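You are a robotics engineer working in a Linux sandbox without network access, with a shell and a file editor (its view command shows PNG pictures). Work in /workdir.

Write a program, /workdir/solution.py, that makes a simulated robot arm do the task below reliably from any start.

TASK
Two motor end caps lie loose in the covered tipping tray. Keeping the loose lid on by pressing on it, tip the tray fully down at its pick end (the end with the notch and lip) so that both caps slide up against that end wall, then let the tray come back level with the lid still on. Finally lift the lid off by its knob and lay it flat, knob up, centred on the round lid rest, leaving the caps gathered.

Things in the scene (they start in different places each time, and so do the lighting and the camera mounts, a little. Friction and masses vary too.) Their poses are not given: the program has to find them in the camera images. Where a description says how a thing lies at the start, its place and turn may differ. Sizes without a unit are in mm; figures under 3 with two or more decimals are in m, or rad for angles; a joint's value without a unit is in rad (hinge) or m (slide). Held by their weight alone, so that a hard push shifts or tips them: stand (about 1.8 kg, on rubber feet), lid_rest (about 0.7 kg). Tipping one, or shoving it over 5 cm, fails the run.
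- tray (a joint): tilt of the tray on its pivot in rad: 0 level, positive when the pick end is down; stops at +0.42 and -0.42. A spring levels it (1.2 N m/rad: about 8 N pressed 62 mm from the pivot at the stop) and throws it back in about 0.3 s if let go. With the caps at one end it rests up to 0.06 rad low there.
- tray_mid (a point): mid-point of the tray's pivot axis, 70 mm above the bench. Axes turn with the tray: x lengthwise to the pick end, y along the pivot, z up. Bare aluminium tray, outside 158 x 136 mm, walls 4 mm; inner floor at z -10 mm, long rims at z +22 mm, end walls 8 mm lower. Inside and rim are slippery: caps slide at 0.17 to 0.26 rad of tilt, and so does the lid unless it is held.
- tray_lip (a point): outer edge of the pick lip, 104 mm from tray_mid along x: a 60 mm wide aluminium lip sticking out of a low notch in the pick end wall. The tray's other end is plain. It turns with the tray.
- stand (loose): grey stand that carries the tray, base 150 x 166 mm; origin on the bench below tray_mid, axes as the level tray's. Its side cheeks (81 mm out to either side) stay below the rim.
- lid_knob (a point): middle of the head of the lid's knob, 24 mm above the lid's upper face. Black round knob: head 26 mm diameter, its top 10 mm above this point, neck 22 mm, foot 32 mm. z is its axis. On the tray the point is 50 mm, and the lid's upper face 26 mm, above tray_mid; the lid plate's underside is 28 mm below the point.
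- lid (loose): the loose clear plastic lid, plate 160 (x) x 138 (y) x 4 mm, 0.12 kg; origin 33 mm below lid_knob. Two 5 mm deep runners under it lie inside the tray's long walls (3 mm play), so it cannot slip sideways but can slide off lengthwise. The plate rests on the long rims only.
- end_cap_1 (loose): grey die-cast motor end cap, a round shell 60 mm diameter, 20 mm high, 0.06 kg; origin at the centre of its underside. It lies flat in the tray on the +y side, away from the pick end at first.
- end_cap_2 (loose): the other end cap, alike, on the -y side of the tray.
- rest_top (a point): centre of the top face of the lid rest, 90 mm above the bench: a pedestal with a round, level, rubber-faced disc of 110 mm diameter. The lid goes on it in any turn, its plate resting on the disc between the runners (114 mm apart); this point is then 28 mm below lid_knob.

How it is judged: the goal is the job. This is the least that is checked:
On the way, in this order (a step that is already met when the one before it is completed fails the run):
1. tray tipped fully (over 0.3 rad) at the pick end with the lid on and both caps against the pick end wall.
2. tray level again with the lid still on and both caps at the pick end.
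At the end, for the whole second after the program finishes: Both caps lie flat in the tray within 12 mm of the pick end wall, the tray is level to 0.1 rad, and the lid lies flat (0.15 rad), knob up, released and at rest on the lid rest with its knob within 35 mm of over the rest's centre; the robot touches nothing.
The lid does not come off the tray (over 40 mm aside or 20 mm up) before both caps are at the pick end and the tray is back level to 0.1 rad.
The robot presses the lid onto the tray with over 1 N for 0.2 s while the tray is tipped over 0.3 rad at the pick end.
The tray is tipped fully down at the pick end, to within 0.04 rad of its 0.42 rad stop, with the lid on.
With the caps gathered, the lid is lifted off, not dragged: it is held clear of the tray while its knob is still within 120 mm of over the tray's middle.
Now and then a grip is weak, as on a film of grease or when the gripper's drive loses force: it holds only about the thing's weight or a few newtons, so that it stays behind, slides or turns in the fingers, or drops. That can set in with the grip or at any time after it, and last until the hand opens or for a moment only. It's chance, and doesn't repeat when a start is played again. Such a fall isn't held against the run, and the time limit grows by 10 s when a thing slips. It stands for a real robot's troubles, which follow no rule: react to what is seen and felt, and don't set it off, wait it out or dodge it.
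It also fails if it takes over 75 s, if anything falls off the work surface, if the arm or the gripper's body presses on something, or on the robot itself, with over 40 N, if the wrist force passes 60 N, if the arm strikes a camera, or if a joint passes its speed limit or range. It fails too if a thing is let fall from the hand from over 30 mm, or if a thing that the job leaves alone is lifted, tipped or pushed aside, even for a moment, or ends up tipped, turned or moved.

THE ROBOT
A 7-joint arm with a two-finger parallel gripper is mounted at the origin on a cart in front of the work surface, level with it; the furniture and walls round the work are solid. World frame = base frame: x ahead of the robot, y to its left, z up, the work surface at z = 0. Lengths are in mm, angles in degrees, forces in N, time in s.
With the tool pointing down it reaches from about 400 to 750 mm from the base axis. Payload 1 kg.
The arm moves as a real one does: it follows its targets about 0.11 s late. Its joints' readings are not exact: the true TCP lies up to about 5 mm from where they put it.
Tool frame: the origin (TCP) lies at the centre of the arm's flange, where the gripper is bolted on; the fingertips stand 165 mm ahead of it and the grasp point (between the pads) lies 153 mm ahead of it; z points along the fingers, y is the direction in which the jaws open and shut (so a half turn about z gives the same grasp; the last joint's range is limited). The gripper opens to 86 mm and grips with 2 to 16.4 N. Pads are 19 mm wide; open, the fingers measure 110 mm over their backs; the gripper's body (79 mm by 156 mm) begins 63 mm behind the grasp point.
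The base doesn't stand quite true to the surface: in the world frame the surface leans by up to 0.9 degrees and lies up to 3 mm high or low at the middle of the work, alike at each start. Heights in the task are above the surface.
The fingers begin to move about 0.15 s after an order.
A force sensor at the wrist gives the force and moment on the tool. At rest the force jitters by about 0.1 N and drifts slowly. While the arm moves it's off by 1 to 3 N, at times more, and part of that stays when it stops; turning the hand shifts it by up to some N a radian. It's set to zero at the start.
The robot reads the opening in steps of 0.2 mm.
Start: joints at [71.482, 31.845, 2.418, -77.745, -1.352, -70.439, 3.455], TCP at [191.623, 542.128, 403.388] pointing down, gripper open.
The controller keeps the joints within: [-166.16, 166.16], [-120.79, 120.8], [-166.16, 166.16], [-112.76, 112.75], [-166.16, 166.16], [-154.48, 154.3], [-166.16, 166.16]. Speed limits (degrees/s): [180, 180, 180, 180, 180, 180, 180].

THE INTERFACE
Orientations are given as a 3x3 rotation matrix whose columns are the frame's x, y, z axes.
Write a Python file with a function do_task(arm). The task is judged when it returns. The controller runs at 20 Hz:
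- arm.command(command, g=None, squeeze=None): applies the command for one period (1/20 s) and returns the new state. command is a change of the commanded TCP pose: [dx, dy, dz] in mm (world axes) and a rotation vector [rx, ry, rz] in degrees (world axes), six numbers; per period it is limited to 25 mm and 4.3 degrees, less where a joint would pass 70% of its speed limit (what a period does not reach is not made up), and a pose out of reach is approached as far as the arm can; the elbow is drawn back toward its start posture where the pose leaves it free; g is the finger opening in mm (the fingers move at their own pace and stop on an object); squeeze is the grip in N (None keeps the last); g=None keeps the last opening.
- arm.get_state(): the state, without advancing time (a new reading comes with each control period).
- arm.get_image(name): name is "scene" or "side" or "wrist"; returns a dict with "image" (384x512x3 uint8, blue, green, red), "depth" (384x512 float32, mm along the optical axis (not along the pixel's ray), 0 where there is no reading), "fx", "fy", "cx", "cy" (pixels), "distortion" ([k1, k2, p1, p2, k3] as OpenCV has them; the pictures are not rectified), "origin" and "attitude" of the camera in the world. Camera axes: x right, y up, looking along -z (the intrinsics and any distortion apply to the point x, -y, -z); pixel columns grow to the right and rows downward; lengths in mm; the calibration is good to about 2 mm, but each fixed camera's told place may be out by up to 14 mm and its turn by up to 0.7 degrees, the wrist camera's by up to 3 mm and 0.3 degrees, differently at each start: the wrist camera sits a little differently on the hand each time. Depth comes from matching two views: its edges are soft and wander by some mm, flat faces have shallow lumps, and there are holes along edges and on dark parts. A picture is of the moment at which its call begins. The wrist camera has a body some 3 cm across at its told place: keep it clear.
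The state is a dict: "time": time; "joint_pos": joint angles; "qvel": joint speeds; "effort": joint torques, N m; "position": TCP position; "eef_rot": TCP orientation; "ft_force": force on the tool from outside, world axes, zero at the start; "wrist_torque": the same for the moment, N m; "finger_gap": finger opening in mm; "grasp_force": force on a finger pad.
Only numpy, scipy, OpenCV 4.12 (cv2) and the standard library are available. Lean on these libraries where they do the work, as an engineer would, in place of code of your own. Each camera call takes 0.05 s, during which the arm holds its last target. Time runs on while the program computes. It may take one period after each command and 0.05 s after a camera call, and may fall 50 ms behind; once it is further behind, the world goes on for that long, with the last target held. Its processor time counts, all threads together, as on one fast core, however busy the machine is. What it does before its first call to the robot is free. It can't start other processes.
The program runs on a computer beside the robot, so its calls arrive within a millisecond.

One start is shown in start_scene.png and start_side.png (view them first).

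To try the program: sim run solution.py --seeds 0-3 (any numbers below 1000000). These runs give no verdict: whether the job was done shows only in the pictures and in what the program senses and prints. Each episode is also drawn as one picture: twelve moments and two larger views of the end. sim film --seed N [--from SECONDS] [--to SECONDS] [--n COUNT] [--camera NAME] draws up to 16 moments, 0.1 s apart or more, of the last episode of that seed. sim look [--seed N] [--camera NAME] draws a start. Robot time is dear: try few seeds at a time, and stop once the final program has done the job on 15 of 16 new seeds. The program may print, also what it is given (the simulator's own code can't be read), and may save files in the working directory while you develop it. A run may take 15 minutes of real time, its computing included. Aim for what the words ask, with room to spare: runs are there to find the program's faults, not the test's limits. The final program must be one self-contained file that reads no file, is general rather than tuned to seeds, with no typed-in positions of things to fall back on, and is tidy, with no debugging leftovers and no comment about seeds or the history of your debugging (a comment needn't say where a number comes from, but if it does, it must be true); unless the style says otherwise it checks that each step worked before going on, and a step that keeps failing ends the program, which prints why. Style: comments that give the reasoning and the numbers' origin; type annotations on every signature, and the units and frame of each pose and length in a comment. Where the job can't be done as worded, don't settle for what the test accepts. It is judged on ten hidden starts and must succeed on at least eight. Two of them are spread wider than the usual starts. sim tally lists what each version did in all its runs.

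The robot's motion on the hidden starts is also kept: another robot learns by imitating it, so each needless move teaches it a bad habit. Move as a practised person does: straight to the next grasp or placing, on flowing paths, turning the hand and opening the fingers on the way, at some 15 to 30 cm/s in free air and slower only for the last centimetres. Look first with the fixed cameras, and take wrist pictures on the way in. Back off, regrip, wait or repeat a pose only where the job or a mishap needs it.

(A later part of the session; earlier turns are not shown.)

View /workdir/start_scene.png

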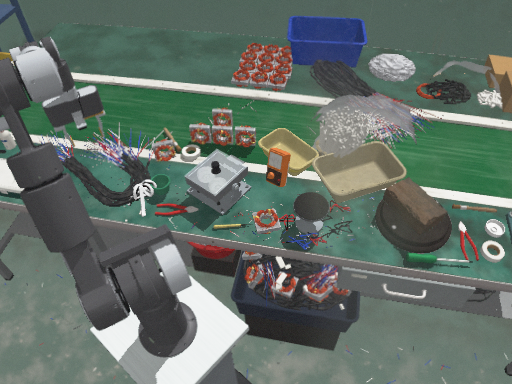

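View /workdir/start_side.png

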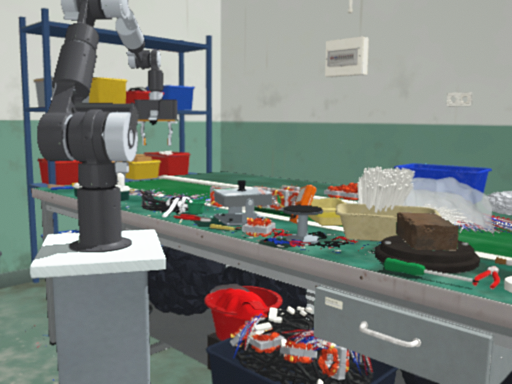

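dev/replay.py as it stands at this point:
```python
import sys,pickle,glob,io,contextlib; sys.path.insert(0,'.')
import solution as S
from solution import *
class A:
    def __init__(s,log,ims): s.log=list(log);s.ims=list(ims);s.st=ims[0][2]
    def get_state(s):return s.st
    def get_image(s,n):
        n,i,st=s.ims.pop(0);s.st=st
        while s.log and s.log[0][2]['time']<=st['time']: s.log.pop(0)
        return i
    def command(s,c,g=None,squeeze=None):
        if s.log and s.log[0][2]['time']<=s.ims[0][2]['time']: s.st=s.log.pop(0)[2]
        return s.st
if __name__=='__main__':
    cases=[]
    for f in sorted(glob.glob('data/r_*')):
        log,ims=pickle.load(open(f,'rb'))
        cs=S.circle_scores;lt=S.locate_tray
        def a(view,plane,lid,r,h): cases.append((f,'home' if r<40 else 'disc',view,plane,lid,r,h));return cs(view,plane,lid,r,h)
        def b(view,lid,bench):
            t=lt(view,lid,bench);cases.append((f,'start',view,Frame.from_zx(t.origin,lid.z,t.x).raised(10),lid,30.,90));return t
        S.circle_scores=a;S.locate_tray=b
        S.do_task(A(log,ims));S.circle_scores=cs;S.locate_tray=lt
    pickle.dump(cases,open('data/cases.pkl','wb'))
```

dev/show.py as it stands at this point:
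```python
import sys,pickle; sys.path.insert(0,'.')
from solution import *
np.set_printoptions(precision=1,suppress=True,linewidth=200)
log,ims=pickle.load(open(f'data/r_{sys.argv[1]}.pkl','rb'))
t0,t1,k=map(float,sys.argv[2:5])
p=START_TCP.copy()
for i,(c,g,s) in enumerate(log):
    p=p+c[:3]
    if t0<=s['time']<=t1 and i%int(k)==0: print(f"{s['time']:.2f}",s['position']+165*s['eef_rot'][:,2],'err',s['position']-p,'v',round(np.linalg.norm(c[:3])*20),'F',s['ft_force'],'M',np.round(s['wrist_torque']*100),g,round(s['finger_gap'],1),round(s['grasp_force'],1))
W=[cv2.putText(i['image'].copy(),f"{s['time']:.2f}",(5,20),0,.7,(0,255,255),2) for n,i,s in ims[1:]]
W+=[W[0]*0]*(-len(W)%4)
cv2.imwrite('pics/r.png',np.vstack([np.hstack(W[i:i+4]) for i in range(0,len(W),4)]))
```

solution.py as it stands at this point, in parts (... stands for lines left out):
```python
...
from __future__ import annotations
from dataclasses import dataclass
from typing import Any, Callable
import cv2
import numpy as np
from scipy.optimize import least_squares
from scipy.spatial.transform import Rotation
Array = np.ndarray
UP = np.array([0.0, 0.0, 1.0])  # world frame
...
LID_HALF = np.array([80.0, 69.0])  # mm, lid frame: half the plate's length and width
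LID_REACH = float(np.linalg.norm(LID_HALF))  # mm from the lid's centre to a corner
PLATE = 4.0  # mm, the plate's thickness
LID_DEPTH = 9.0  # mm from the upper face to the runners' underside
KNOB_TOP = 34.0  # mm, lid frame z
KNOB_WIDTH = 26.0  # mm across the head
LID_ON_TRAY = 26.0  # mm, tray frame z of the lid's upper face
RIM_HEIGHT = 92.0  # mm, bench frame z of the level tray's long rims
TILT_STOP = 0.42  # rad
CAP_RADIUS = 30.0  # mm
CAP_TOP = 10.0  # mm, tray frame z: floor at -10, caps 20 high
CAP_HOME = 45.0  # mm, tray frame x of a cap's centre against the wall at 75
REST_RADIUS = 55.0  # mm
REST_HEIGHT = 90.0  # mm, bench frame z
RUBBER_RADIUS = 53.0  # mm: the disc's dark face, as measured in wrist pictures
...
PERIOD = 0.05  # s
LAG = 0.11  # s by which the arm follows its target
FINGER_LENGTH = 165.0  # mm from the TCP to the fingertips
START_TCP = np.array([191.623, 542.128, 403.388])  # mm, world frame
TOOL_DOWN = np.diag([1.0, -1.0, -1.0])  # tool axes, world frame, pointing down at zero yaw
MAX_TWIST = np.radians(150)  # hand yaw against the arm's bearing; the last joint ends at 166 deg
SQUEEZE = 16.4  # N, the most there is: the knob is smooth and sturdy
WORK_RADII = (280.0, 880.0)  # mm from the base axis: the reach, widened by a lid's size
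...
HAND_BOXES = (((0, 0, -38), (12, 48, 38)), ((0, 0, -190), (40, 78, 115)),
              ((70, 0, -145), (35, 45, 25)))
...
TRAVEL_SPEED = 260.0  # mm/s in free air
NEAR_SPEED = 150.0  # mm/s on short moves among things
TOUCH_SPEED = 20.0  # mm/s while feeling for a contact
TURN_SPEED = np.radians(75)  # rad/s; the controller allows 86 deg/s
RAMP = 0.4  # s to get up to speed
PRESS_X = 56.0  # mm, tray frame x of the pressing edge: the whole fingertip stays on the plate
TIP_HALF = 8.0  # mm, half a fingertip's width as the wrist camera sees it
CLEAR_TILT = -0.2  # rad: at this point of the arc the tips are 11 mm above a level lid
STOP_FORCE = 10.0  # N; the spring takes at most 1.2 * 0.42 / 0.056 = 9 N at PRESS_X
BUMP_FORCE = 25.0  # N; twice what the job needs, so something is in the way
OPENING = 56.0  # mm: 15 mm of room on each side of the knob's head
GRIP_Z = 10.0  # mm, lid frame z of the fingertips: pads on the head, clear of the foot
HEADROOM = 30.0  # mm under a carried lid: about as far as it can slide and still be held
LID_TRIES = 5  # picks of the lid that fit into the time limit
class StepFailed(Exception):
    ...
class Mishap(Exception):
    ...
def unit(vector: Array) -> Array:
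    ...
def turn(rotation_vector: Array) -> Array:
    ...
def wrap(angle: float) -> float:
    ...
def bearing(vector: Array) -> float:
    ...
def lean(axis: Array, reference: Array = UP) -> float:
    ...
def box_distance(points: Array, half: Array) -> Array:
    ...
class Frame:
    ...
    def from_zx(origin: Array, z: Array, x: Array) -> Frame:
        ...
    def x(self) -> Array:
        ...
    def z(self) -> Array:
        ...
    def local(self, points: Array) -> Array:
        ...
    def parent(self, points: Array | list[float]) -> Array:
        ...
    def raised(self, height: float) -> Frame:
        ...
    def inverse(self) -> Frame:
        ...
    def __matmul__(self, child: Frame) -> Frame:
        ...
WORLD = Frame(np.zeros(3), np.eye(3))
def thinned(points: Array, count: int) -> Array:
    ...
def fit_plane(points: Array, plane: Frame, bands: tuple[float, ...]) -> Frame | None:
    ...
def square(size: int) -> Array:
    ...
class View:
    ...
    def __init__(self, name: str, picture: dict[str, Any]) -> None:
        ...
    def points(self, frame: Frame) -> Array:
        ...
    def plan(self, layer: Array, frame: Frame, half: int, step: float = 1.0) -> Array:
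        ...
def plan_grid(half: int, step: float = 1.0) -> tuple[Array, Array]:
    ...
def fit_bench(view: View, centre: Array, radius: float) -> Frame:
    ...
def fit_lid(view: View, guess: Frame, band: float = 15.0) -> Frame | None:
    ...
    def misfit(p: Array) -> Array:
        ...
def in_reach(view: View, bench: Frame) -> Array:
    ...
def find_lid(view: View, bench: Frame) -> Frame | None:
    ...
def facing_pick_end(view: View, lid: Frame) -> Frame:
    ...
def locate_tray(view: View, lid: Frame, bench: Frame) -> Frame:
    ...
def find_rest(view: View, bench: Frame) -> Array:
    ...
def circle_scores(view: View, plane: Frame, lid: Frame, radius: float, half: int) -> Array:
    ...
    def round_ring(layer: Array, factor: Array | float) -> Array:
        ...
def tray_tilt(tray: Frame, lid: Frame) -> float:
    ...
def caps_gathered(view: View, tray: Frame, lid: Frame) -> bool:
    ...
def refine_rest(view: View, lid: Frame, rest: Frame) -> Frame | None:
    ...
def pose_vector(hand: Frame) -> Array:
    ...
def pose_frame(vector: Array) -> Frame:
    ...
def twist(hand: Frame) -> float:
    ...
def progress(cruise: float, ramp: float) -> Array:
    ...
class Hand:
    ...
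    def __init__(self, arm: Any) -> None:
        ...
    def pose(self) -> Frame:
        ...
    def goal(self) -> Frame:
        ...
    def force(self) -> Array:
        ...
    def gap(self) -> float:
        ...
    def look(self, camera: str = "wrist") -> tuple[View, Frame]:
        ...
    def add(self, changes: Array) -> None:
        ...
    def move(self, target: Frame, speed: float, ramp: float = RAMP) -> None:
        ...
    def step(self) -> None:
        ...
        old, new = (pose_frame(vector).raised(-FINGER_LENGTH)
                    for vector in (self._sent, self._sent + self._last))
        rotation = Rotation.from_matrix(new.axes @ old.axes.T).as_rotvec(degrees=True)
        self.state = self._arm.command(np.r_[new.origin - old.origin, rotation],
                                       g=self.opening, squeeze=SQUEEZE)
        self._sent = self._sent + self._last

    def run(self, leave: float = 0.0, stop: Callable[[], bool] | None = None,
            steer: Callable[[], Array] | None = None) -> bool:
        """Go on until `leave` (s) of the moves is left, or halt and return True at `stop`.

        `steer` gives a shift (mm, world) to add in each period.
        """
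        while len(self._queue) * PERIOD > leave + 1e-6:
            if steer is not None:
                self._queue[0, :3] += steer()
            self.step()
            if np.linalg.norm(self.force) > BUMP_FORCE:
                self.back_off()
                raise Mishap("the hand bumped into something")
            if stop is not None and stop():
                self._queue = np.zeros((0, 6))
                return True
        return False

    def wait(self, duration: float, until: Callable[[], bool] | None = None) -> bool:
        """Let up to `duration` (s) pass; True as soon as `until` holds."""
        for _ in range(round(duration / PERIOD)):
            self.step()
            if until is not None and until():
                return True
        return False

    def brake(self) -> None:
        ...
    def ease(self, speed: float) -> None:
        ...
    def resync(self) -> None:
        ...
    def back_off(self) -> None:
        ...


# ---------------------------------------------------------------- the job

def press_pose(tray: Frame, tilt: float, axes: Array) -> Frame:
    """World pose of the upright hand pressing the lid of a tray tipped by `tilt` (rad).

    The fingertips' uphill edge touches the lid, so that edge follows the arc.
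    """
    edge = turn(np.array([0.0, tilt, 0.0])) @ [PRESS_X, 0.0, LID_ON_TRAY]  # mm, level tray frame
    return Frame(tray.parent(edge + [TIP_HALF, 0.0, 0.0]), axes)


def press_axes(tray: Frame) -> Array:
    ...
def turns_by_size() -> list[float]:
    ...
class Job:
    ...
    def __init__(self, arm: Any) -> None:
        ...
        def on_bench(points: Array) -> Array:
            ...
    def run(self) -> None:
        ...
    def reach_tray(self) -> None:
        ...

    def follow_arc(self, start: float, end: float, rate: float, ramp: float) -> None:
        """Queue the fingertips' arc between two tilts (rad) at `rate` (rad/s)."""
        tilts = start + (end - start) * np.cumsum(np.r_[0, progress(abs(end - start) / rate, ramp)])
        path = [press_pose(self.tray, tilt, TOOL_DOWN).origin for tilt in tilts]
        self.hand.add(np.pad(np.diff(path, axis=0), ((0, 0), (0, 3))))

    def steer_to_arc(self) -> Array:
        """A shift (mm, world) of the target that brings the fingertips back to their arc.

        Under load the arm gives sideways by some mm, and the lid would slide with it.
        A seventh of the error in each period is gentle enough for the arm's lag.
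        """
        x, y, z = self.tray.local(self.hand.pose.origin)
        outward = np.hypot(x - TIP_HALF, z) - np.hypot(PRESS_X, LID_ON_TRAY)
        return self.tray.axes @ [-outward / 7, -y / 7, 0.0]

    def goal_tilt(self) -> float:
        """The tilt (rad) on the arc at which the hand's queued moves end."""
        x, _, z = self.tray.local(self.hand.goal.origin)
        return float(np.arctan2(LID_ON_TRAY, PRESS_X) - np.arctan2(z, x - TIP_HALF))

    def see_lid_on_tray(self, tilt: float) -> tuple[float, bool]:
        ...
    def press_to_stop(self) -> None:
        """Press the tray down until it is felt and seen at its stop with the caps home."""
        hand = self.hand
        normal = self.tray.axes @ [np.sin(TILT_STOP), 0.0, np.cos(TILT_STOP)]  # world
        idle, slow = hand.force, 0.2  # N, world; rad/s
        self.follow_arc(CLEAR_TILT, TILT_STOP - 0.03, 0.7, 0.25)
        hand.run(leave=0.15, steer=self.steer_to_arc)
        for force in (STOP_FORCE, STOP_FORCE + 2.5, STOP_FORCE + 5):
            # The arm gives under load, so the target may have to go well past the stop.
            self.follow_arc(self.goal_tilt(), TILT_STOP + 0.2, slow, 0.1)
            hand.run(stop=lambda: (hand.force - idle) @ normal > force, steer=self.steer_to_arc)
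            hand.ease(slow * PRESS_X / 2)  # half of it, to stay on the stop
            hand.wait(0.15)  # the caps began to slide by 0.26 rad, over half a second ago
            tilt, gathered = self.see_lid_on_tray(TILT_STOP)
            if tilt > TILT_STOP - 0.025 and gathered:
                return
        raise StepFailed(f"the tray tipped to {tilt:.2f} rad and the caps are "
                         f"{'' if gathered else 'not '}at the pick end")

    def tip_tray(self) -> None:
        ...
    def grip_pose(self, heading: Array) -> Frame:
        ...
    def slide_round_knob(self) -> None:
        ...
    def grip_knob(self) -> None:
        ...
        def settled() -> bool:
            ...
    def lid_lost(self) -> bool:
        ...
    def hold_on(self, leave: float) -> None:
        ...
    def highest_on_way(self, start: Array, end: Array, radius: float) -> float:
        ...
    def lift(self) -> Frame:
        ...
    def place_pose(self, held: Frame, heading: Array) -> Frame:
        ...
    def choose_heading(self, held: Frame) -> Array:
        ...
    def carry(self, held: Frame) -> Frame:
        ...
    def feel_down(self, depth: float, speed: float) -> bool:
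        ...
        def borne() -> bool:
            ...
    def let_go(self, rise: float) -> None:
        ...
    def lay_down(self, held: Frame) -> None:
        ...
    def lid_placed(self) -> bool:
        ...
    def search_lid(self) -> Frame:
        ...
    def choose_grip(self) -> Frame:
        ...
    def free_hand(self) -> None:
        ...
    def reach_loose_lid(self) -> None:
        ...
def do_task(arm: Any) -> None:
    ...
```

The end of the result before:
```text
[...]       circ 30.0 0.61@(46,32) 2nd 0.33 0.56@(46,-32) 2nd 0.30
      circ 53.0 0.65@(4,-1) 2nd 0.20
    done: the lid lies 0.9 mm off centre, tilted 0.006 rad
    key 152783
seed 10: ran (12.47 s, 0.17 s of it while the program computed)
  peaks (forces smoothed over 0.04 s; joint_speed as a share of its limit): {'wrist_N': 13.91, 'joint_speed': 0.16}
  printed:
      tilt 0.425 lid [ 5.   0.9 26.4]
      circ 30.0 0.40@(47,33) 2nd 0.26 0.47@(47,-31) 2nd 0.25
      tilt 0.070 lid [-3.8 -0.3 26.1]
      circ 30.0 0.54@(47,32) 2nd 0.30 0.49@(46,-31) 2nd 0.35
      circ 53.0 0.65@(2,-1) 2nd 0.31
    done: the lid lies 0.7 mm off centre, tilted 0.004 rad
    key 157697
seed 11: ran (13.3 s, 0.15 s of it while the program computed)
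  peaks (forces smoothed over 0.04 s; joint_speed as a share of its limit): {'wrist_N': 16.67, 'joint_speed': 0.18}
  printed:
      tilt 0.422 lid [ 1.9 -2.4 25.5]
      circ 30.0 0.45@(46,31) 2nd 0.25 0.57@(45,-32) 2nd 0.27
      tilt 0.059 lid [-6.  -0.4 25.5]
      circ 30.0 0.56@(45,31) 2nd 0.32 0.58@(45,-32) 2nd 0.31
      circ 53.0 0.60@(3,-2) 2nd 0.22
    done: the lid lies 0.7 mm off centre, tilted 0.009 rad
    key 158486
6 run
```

```bash
cd /workdir; cat > dev/t4.py <<'E'
import sys;sys.path.insert(0,'dev')
from replay import *
np.set_printoptions(precision=1,suppress=True,linewidth=200)
for key in sys.argv[1:]:
    log,ims=pickle.load(open(f'data/r_{key}.pkl','rb'))
    j=Job(A(log,ims));j.reach_tray();T=j.tray;print(key,'lid start',T.local(j.lid.origin))
    p=START_TCP.copy()
    for i,(c,g,s) in enumerate(log):
        p=p+c[:3];tip=T.local(s['position']+165*s['eef_rot'][:,2]);cm=T.local(p-165*UP)
        if g==0 and tip[2]<30 and tip[0]>50 and i%2==0 and s['time']<8: print(f"{s['time']:.2f}",tip,'out %.1f cmd %.1f'%(np.hypot(tip[0]-8,tip[2])-61.7,np.hypot(cm[0]-8,cm[2])-61.7),s['ft_force']@T.axes)
    print('maxF',[(round(s['time'],2),round(np.linalg.norm(s['ft_force']))) for c,g,s in log if np.linalg.norm(s['ft_force'])>10])
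E
python3 dev/t4.py 124673 154600
```

```text
124673 lid start [ 5.  -0.2 25.9]
3.55 [59.9  0.8 26.2] out -3.5 cmd -0.3 [-0.1 -0.5  0.3]
3.65 [63.2 -0.  22.2] out -2.2 cmd 0.6 [-1.2 -0.8  1.7]
3.75 [66.1 -0.1 18.6] out -0.7 cmd 1.1 [-1.1 -0.8  3.3]
3.85 [68.8 -0.2 14.7] out 0.8 cmd 1.2 [-1.1 -0.5  3.8]
3.95 [70.7 -0.1 10.9] out 1.9 cmd 0.9 [-0.5 -0.1  4.9]
4.05 [72.1  0.4  7.3] out 2.8 cmd 0.4 [-0.3 -1.   6.2]
4.15 [73.5  0.8  4.8] out 4.0 cmd -0.5 [ 0.4 -0.4  6. ]
4.25 [74.   0.8  3.2] out 4.3 cmd -1.7 [0.5 0.1 6. ]
4.35 [74.1  0.7  2.3] out 4.5 cmd -2.9 [1.  0.2 6. ]
4.45 [74.1  0.7  1.4] out 4.4 cmd -4.2 [2.2 0.2 6. ]
4.55 [74.1  0.7  0.5] out 4.4 cmd -5.4 [ 3.3 -0.2  6.4]
4.65 [74.1  0.7 -0.3] out 4.4 cmd -6.7 [ 4.3 -0.1  6.7]
4.75 [74.1  0.7 -1.2] out 4.4 cmd -7.9 [ 5.4 -0.1  6.9]
4.85 [73.7  0.6 -2.1] out 4.0 cmd -9.1 [5.7 0.2 7.1]
4.95 [73.5  0.5 -2.4] out 3.8 cmd -9.8 [ 6.1 -0.4 10.1]
5.05 [73.4  0.5 -2.4] out 3.8 cmd -9.8 [ 6.5 -0.3  9.6]
5.20 [73.4  0.5 -2.4] out 3.8 cmd -10.8 [ 7.  -0.   8.7]
5.30 [73.   0.4 -2.2] out 3.4 cmd -11.9 [ 7.2 -0.3  9. ]
5.40 [72.5  0.2 -2. ] out 2.8 cmd -12.7 [7.6 0.5 9.4]
5.50 [69.1 -1.8 -0.4] out -0.6 cmd -13.2 [5.9 0.2 8. ]
5.60 [66.6 -2.6  2.7] out -3.0 cmd -12.6 [5.4 0.6 6.7]
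5.70 [65.  -2.8  6.1] out -4.4 cmd -11.3 [3.9 1.5 6. ]
5.80 [63.5 -2.9  9.5] out -5.4 cmd -9.7 [2.5 0.4 4.7]
5.90 [61.7 -3.  13.2] out -6.4 cmd -7.9 [2.1 1.4 2.6]
6.00 [58.3 -3.2 17.7] out -8.4 cmd -5.8 [-0.5 -0.2  0.6]
6.10 [56.8 -1.8 22.4] out -7.9 cmd -3.3 [-1.1 -0.9  1.1]
6.20 [57.8  0.7 28.1] out -4.5 cmd -1.4 [-0.7 -0.3  1. ]
maxF [(4.9, 11), (4.95, 12), (5.0, 12), (5.05, 12), (5.15, 11), (5.2, 11), (5.25, 11), (5.3, 12), (5.35, 12), (5.4, 12), (5.45, 11)]
154600 lid start [ 3.1  0.2 26.1]
3.62 [62.7  0.  26.5] out -0.9 cmd -0.9 [ 1.2 -0.7  1.8]
3.72 [64.3 -0.2 23.1] out -0.9 cmd -0.7 [ 0.9 -0.8  3.1]
3.82 [65.7 -0.2 19.2] out -0.9 cmd -0.4 [ 0.6 -0.6  3.9]
3.92 [67.3 -0.5 15.2] out -0.5 cmd -0.2 [ 1.2 -0.7  5.1]
4.02 [69.  -0.8 11.3] out 0.3 cmd -0.1 [ 1.3 -0.5  6.7]
4.12 [70.1 -1.   7.6] out 0.8 cmd -0.2 [ 1.4 -0.2  6.7]
4.22 [70.7 -1.1  4.8] out 1.2 cmd -0.5 [ 2.3 -0.4  7.1]
4.32 [70.8 -1.1  3.2] out 1.2 cmd -0.8 [ 2.2 -1.1  7.5]
4.42 [71.  -1.1  1.6] out 1.3 cmd -1.2 [ 2.9 -1.4  7.4]
4.52 [71.2 -1.   0.1] out 1.5 cmd -1.5 [ 2.8 -1.6  7.5]
4.62 [71.2 -1.  -0.6] out 1.5 cmd -1.8 [ 3.7 -0.6 11.8]
4.72 [71.2 -1.1 -0.8] out 1.5 cmd -1.8 [ 3.8  0.3 16.5]
4.87 [71.8 -1.3 -1.1] out 2.1 cmd -2.3 [ 4.4 -0.  16.9]
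4.97 [71.8 -1.3 -1. ] out 2.1 cmd -2.9 [ 4.9 -1.1 13.1]
5.07 [71.7 -1.1 -0.4] out 2.0 cmd -3.4 [ 5.4 -3.   6.1]
5.17 [71.   0.1  2.9] out 1.4 cmd -3.9 [ 4.8 -2.5  5.3]
5.27 [69.5  1.3  6.6] out 0.2 cmd -4.2 [ 5.  -1.8  4.4]
5.37 [66.5  2.8 10.8] out -2.2 cmd -4.0 [ 3.8 -1.4  2.8]
5.47 [62.6  3.  15.8] out -4.9 cmd -3.1 [ 2.7 -1.8  1.9]
5.57 [59.5  4.1 19.8] out -6.6 cmd -1.6 [ 1.7 -1.   0.4]
5.67 [58.3  4.8 23.2] out -6.3 cmd 0.1 [ 0.8 -0.4 -0.2]
5.77 [59.5  2.6 28.1] out -3.0 cmd 1.5 [ 1.3 -1.   0.1]
maxF [(4.57, 11), (4.62, 12), (4.67, 16), (4.72, 17), (4.82, 18), (4.87, 17), (4.92, 16), (4.97, 14), (5.02, 10)]
```

```bash
cd /workdir; cat > dev/ed.py <<'E'
s=open('solution.py').read()
def rep(a,b):
    global s
    assert s.count(a)==1,(s.count(a),a)
    s=s.replace(a,b)
def block(a,b,new):
    global s
    i=s.index(a);j=s.index(b,i);s=s[:i]+new+s[j:]
def save(): open('solution.py','w').write(s)
E
python3 - <<'E'
import sys;sys.path.insert(0,'dev')
import ed
from ed import rep,block,save
block("    def steer_to_arc","    def goal_tilt","")
ed.s=ed.s.replace(", steer=self.steer_to_arc","")
block("    def run(self, leave","            self.step()\n            if np.linalg",'''    def run(self, leave: float = 0.0, stop: Callable[[], bool] | None = None) -> bool:
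        """Go on until `leave` (s) of the moves is left, or halt and return True at `stop`."""
        while len(self._queue) * PERIOD > leave + 1e-6:
''')
rep("hand.ease(slow * PRESS_X / 2)  # half of it, to stay on the stop","hand.ease(slow * PRESS_X)")
rep('''    The fingertips' uphill edge touches the lid, so that edge follows the arc.
''','''    The fingertips' uphill edge touches the lid, so that edge follows the arc. The sloping
    lid pushes the arm outwards and would slide along with it, so the target leads inwards.
''')
rep("    return Frame(tray.parent(edge + [TIP_HALF, 0.0, 0.0]), axes)","    inwards = ARM_GIVE * max(tilt, 0.0) / TILT_STOP  # mm\n    return Frame(tray.parent(edge + [TIP_HALF - inwards, 0.0, 0.0]), axes)")
rep("CLEAR_TILT =","ARM_GIVE = 3.0  # mm outwards at the stop; 0 to 8 were measured, by the tray's heading\nCLEAR_TILT =")
save()
E
cat > dev/f1.py <<'E'
_F=[0.0,0.3,0.55,0.9,1.15,1.4,1.7,2.0,2.3,2.55]
def fault(s,st,g,q):
    m=s.mem
    if 'k' not in m:
        m['k']=_F[int(abs(s.ims[0][1]['origin'][0])*1000)%len(_F)];print('  fault at',m['k'])
    if 't0' not in m and g==0 and 22<st['finger_gap']<30 and st['grasp_force']>10 and st['time']>5: m['t0']=st['time']
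    if 't0' in m and m['k']<=st['time']-m['t0']<m['k']+(0.5 if m['k']==0 else 0.2): return 28.,q
    return g,q
E
python3 dev/mk.py dev/f1.py; sim run dev/logged.py --seeds 0-7 | grep -v -e drawn -e circ
```

```text
seed 0: ran (17.97 s, 0.12 s of it while the program computed)
  peaks (forces smoothed over 0.04 s; joint_speed as a share of its limit): {'wrist_N': 14.5, 'joint_speed': 0.16}
  printed:
      fault at 2.55
      tilt 0.426 lid [ 1.7  0.6 26.1]
      tilt 0.075 lid [ 3.9 -0.1 26. ]
    9.7 s: the lid slipped from the fingers
    done: the lid lies 0.7 mm off centre, tilted 0.007 rad
    key 144409
seed 1: ran (17.0 s, 0.05 s of it while the program computed)
  peaks (forces smoothed over 0.04 s; joint_speed as a share of its limit): {'wrist_N': 19.48, 'joint_speed': 0.54}
  printed:
      fault at 1.15
      tilt 0.425 lid [-0.9  0.3 26.1]
      tilt 0.067 lid [-1.4  2.2 26. ]
    8.1 s: the lid slipped from the fingers
    done: the lid lies 0.3 mm off centre, tilted 0.003 rad
    key 124804
seed 2: ran (17.02 s, 0.07 s of it while the program computed)
  peaks (forces smoothed over 0.04 s; joint_speed as a share of its limit): {'wrist_N': 11.88, 'joint_speed': 0.34}
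  printed:
      fault at 1.15
      tilt 0.421 lid [ 7.1  0.8 26.3]
      tilt 0.071 lid [ 2.6 -3.1 26. ]
    8.4 s: the lid slipped from the fingers
    done: the lid lies 0.6 mm off centre, tilted 0.006 rad
    key 151634
seed 3: ran (17.87 s, 0.07 s of it while the program computed)
  peaks (forces smoothed over 0.04 s; joint_speed as a share of its limit): {'wrist_N': 17.33, 'joint_speed': 0.28}
  printed:
      fault at 0.9
      tilt 0.424 lid [-0.2  0.4 25.8]
      tilt 0.071 lid [-1.7  2.3 25.9]
    8.1 s: the lid slipped from the fingers
    done: the lid lies 1.6 mm off centre, tilted 0.005 rad
    key 139453
seed 4: ran (18.22 s, 0.07 s of it while the program computed)
  peaks (forces smoothed over 0.04 s; joint_speed as a share of its limit): {'wrist_N': 19.4, 'joint_speed': 0.42}
  printed:
      fault at 1.15
      tilt 0.422 lid [ 1.   0.3 26.3]
      tilt 0.071 lid [ 2.4 -0.6 26.2]
    8.0 s: the lid slipped from the fingers
    done: the lid lies 0.8 mm off centre, tilted 0.001 rad
    key 133724
seed 5: ran (16.12 s, 0.07 s of it while the program computed)
  peaks (forces smoothed over 0.04 s; joint_speed as a share of its limit): {'wrist_N': 11.65, 'joint_speed': 0.27}
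  printed:
      fault at 0.0
      tilt 0.422 lid [ 2.   1.7 26.3]
      tilt 0.066 lid [ 1.1 -2.2 25.9]
    7.3 s: the lid did not come up with the hand
    done: the lid lies 1.0 mm off centre, tilted 0.006 rad
    key 133700
seed 6: ran (17.27 s, 0.12 s of it while the program computed)
  peaks (forces smoothed over 0.04 s; joint_speed as a share of its limit): {'wrist_N': 11.3, 'joint_speed': 0.36}
  printed:
      fault at 0.9
      tilt 0.418 lid [10.1 -0.  26.2]
      tilt 0.069 lid [ 4.7 -2.9 25.9]
    8.8 s: the lid slipped from the fingers
    done: the lid lies 0.8 mm off centre, tilted 0.002 rad
    key 124673
seed 7: ran (16.97 s, 0.12 s of it while the program computed)
  peaks (forces smoothed over 0.04 s; joint_speed as a share of its limit): {'wrist_N': 14.23, 'joint_speed': 0.23}
  printed:
      fault at 0.55
      tilt 0.424 lid [-1.   0.1 26.1]
      tilt 0.074 lid [-0.  -1.6 25.9]
    7.8 s: the lid slipped from the fingers
    done: the lid lies 0.5 mm off centre, tilted 0.009 rad
    key 160522
8 run
```

```bash
cd /workdir; cat > dev/sheet.py <<'E'
import sys,pickle,cv2,numpy as np
rows=[]
for key in sys.argv[1:]:
    log,ims=pickle.load(open(f'data/r_{key}.pkl','rb'))
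    W=[cv2.putText(cv2.resize(i['image'],(320,240)),f"{key} {s['time']:.1f}",(5,20),0,.6,(0,255,255),2) for n,i,s in ims[4:-2]]
    W=W[:5]+[cv2.resize(ims[-2][1]['image'][120:270,170:370],(320,240),interpolation=cv2.INTER_CUBIC)]
    W+=[W[0]*0]*(6-len(W));rows.append(np.hstack(W))
cv2.imwrite('pics/r.png',np.vstack(rows))
E
python3 dev/sheet.py 144409 124804 151634 139453 133724 133700 124673 160522; ls -t pics | head -10; sim tally | tail -4
```

View /workdir/pics/r.png

```text
r.png
film_33_7.png
film_33_6.png
film_33_5.png
film_33_4.png
film_33_3.png
film_33_2.png
film_33_1.png
film_33_0.png
film_25_11.png
version 4, dev/logged.py: 7 runs, on seeds 1-7; peak wrist force 23 N, highest fall 2 mm, largest shift of a thing to be left alone 0 mm
version 5, dev/logged.py: 6 runs, on seeds 6-11; peak wrist force 18 N, highest fall 2 mm, largest shift of a thing to be left alone 0 mm
version 6, dev/logged.py: 8 runs, on seeds 0-7; peak wrist force 20 N, highest fall 49 mm, largest shift of a thing to be left alone 0 mm
The program as it stands hasn't run.
```

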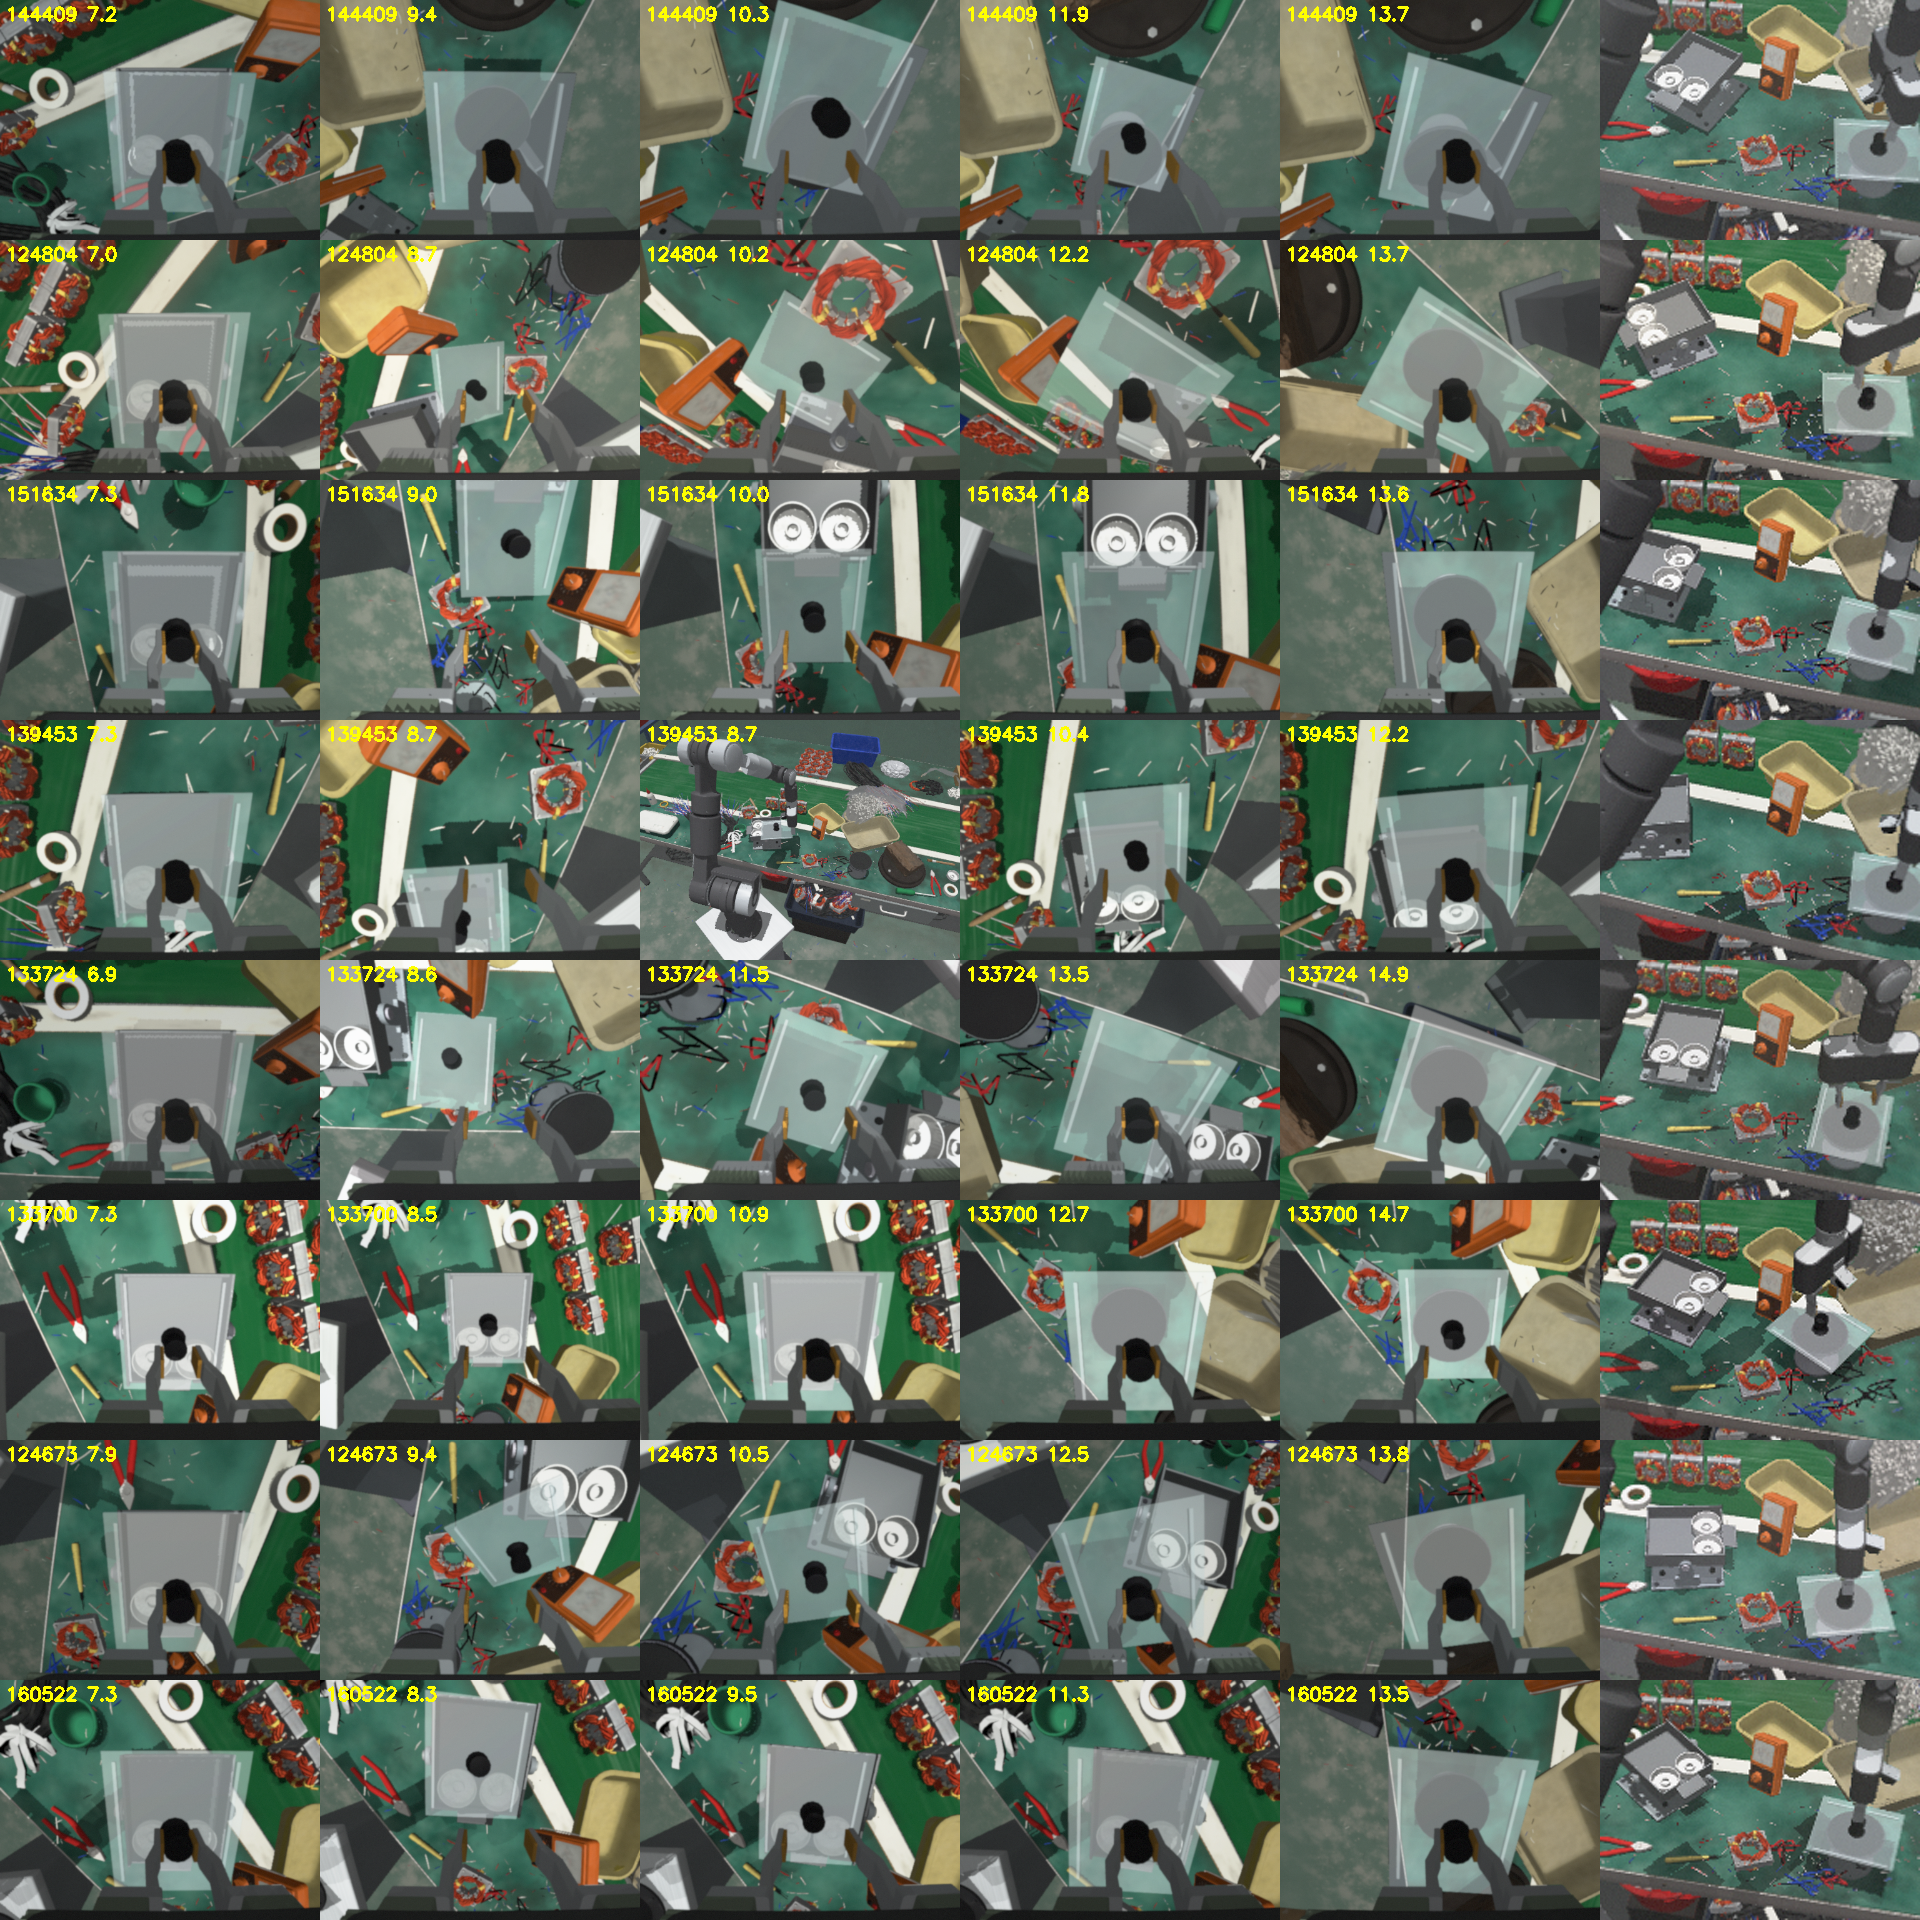

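```bash
cd /workdir; cat > dev/t5.py <<'E'
import sys;sys.path.insert(0,'dev')
from replay import *
np.set_printoptions(precision=1,suppress=True,linewidth=200)
def votes(view,lid):
    lp=lid.raised(-26);h=view.points(lp)[...,2];v=view.plan(view.valid*((abs(h)<10)*1.-(h<-20)),lp,52,2.);x,y=plan_grid(52,2.)
    print('%.2f/%.2f'%tuple(v[(abs(x-m)<=6)&(abs(y)<=22)].mean() for m in(93,-93)),end=' ');return f0(view,lid)
f0=S.facing_pick_end;S.facing_pick_end=votes
for f in sorted(glob.glob('data/r_*')):
    log,ims=pickle.load(open(f,'rb'))
    j=Job(A(log,ims));j.reach_tray()
    gf=[s['grasp_force'] for c,g,s in log if g==0 and 24<s['finger_gap']<26.5]
    print(f,round(np.degrees(bearing(j.tray.x))),np.percentile(gf,5),[(round(s['time'],2),round(np.linalg.norm(s['ft_force']))) for c,g,s in log if np.linalg.norm(s['ft_force'])>13])
E
python3 dev/t5.py; python3 dev/show.py 133724 3.4 4.6 1
```

```text
0.80/-0.84 0.47/-1.00 data/r_124673.pkl -44 16.399266624188385 []
-0.27/0.99 0.46/-1.00 data/r_124804.pkl 160 16.399429851324385 [(3.8, 13), (3.85, 15), (3.9, 16), (4.0, 17), (4.05, 18), (4.1, 19), (4.15, 20), (4.2, 15)]
0.99/0.03 0.67/-1.00 data/r_133700.pkl -76 16.39968719208173 []
0.00/1.00 0.64/-0.97 data/r_133724.pkl -148 16.399335421174328 [(3.77, 17), (3.83, 20), (3.88, 19), (3.92, 20), (4.03, 19), (4.08, 19), (4.12, 20), (4.17, 19), (4.22, 18), (4.28, 14)]
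-1.00/0.96 0.54/-0.99 data/r_139453.pkl 139 16.399489701861796 [(4.12, 13), (4.17, 14), (4.22, 15), (4.33, 16), (4.38, 17), (4.42, 17), (4.47, 17), (4.53, 15)]
0.00/0.90 0.64/-0.99 data/r_144409.pkl -171 16.395214401281514 [(4.12, 15), (4.17, 14), (4.22, 15), (4.32, 14), (4.37, 14), (4.42, 14), (4.47, 14)]
0.96/-0.06 0.16/-1.00 data/r_151634.pkl -64 16.39974690096085 []
-0.89/0.01 0.65/-0.96 data/r_152783.pkl 99 16.39959734094069 [(4.62, 13), (4.67, 16), (4.72, 16), (4.83, 18), (4.88, 17), (4.92, 16), (4.97, 13)]
-0.74/0.02 0.15/-1.00 data/r_154600.pkl 103 16.39897268475977 [(4.67, 16), (4.72, 17), (4.82, 18), (4.87, 17), (4.92, 16), (4.97, 14)]
0.00/1.00 0.38/-1.00 data/r_157697.pkl -124 16.400251781183215 [(4.12, 13), (4.17, 14), (4.22, 14), (4.32, 14), (4.37, 14), (4.42, 14), (4.47, 14)]
0.04/0.99 0.76/-0.62 data/r_158486.pkl -167 16.397392898121325 [(3.94, 17), (3.99, 17), (4.04, 17), (4.2, 17), (4.25, 17), (4.3, 17), (4.35, 17), (4.4, 16), (4.45, 13)]
0.00/1.00 0.58/-0.99 data/r_160522.pkl -97 16.3996306322515 [(4.15, 14), (4.2, 14), (4.25, 14), (4.35, 14), (4.4, 14), (4.45, 14), (4.5, 13)]
3.42 [413.6 217.4  84.9] err [0.4 0.2 4.8] v 42 F [ 0.  -0.2  6.6] M [-4. 26.  2.] 0.0 0.5 3.1
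3.48 [413.2 217.2  82.9] err [0.2 0.1 4.9] v 42 F [-1.   0.1  7.3] M [-4. 31.  1.] 0.0 0.5 3.5
3.52 [412.9 217.   80.9] err [ 0.  -0.1  5. ] v 42 F [-1.8  0.2  8.1] M [-6. 36.  0.] 0.0 0.5 3.8
3.58 [412.6 216.8  78.8] err [-0.1 -0.2  5. ] v 42 F [-1.6  0.   8.9] M [-8. 41.  1.] 0.0 0.5 4.2
3.62 [412.4 216.7  76.8] err [-0.3 -0.3  4.7] v 34 F [-2.1  0.4  9. ] M [-8. 44.  1.] 0.0 0.5 4.4
3.67 [412.2 216.6  74.8] err [-0.5 -0.4  3.9] v 23 F [-2.5  0.2  8.8] M [-8. 47.  0.] 0.0 0.5 4.6
3.73 [412.2 216.5  73.1] err [-0.6 -0.5  3.1] v 19 F [-2.1 -0.3  9.7] M [-11.  48.   0.] 0.0 0.5 4.5
3.77 [412.2 216.4  72.6] err [-0.5 -0.5  3.2] v 13 F [-4.2 -0.2 16. ] M [-16.  80.   1.] 0.0 0.5 7.9
3.83 [412.1 216.3  72.4] err [-0.5 -0.6  1.3] v 36 F [-5.  -0.5 19.1] M [-18.  91.   0.] 0.0 0.5 9.4
3.88 [412.1 216.3  72.4] err [-0.5 -0.7  1.3] v 0 F [-5.2 -0.  18.6] M [-11.  93.   1.] 0.0 0.5 9.2
3.92 [412.1 216.3  72.4] err [-0.5 -0.6  1.3] v 0 F [-5.  -0.5 19. ] M [-21.  91.   1.] 0.0 0.5 9.5
4.03 [412.1 216.3  72.4] err [-0.5 -0.6  1.2] v 1 F [-5.1 -0.5 18.8] M [-18.  91.   1.] 0.0 0.5 9.4
4.08 [412.1 216.3  72.4] err [-0.5 -0.6  0.8] v 9 F [-5.1 -0.3 18.6] M [-16.  92.   0.] 0.0 0.5 9.2
4.12 [412.1 216.3  72.4] err [-0.4 -0.6 -0.3] v 21 F [-5.  -0.3 18.9] M [-17.  91.   1.] 0.0 0.5 9.3
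4.17 [412.1 216.3  72.4] err [-0.4 -0.6 -1.9] v 33 F [-4.8 -0.5 18.5] M [-16.  86.   0.] 0.0 0.5 9.1
4.22 [412.1 216.3  72.5] err [-0.4 -0.6 -3.9] v 41 F [-3.6 -0.1 17.7] M [-10.  68.   0.] 0.0 0.5 8.5
4.28 [412.  216.3  72.6] err [-0.5 -0.6 -5.9] v 41 F [-1.8  0.1 13.7] M [-8. 35. -0.] 0.0 0.5 6.5
4.33 [411.6 216.1  72.8] err [-0.9 -0.9 -7.7] v 41 F [ 0.2 -0.1  6.8] M [-10.   5.  -0.] 0.0 0.5 3.2
4.38 [409.9 215.4  73.4] err [-2.1 -1.5 -9.2] v 41 F [-0.5 -0.3  5.5] M [-12.   9.   0.] 0.0 0.5 2.7
4.42 [409.2 215.3  74.8] err [-2.8 -1.7 -9.8] v 41 F [ 0.  -0.5  5.3] M [-18.   3.  -1.] 0.0 0.5 2.4
4.47 [409.3 215.4  76.6] err [ -2.9  -1.8 -10. ] v 41 F [-0.3 -0.3  4.6] M [-18.   6.  -1.] 0.0 0.5 2.2
4.53 [409.4 215.5  78.4] err [ -3.   -1.9 -10.2] v 41 F [ 0.2 -0.6  3.9] M [-24.   2.  -0.] 0.0 0.5 1.9
4.58 [409.7 215.7  80.5] err [ -3.1  -2.  -10.1] v 40 F [-0.1 -0.4  3. ] M [-30.   6.  -1.] 0.0 0.5 1.5
```

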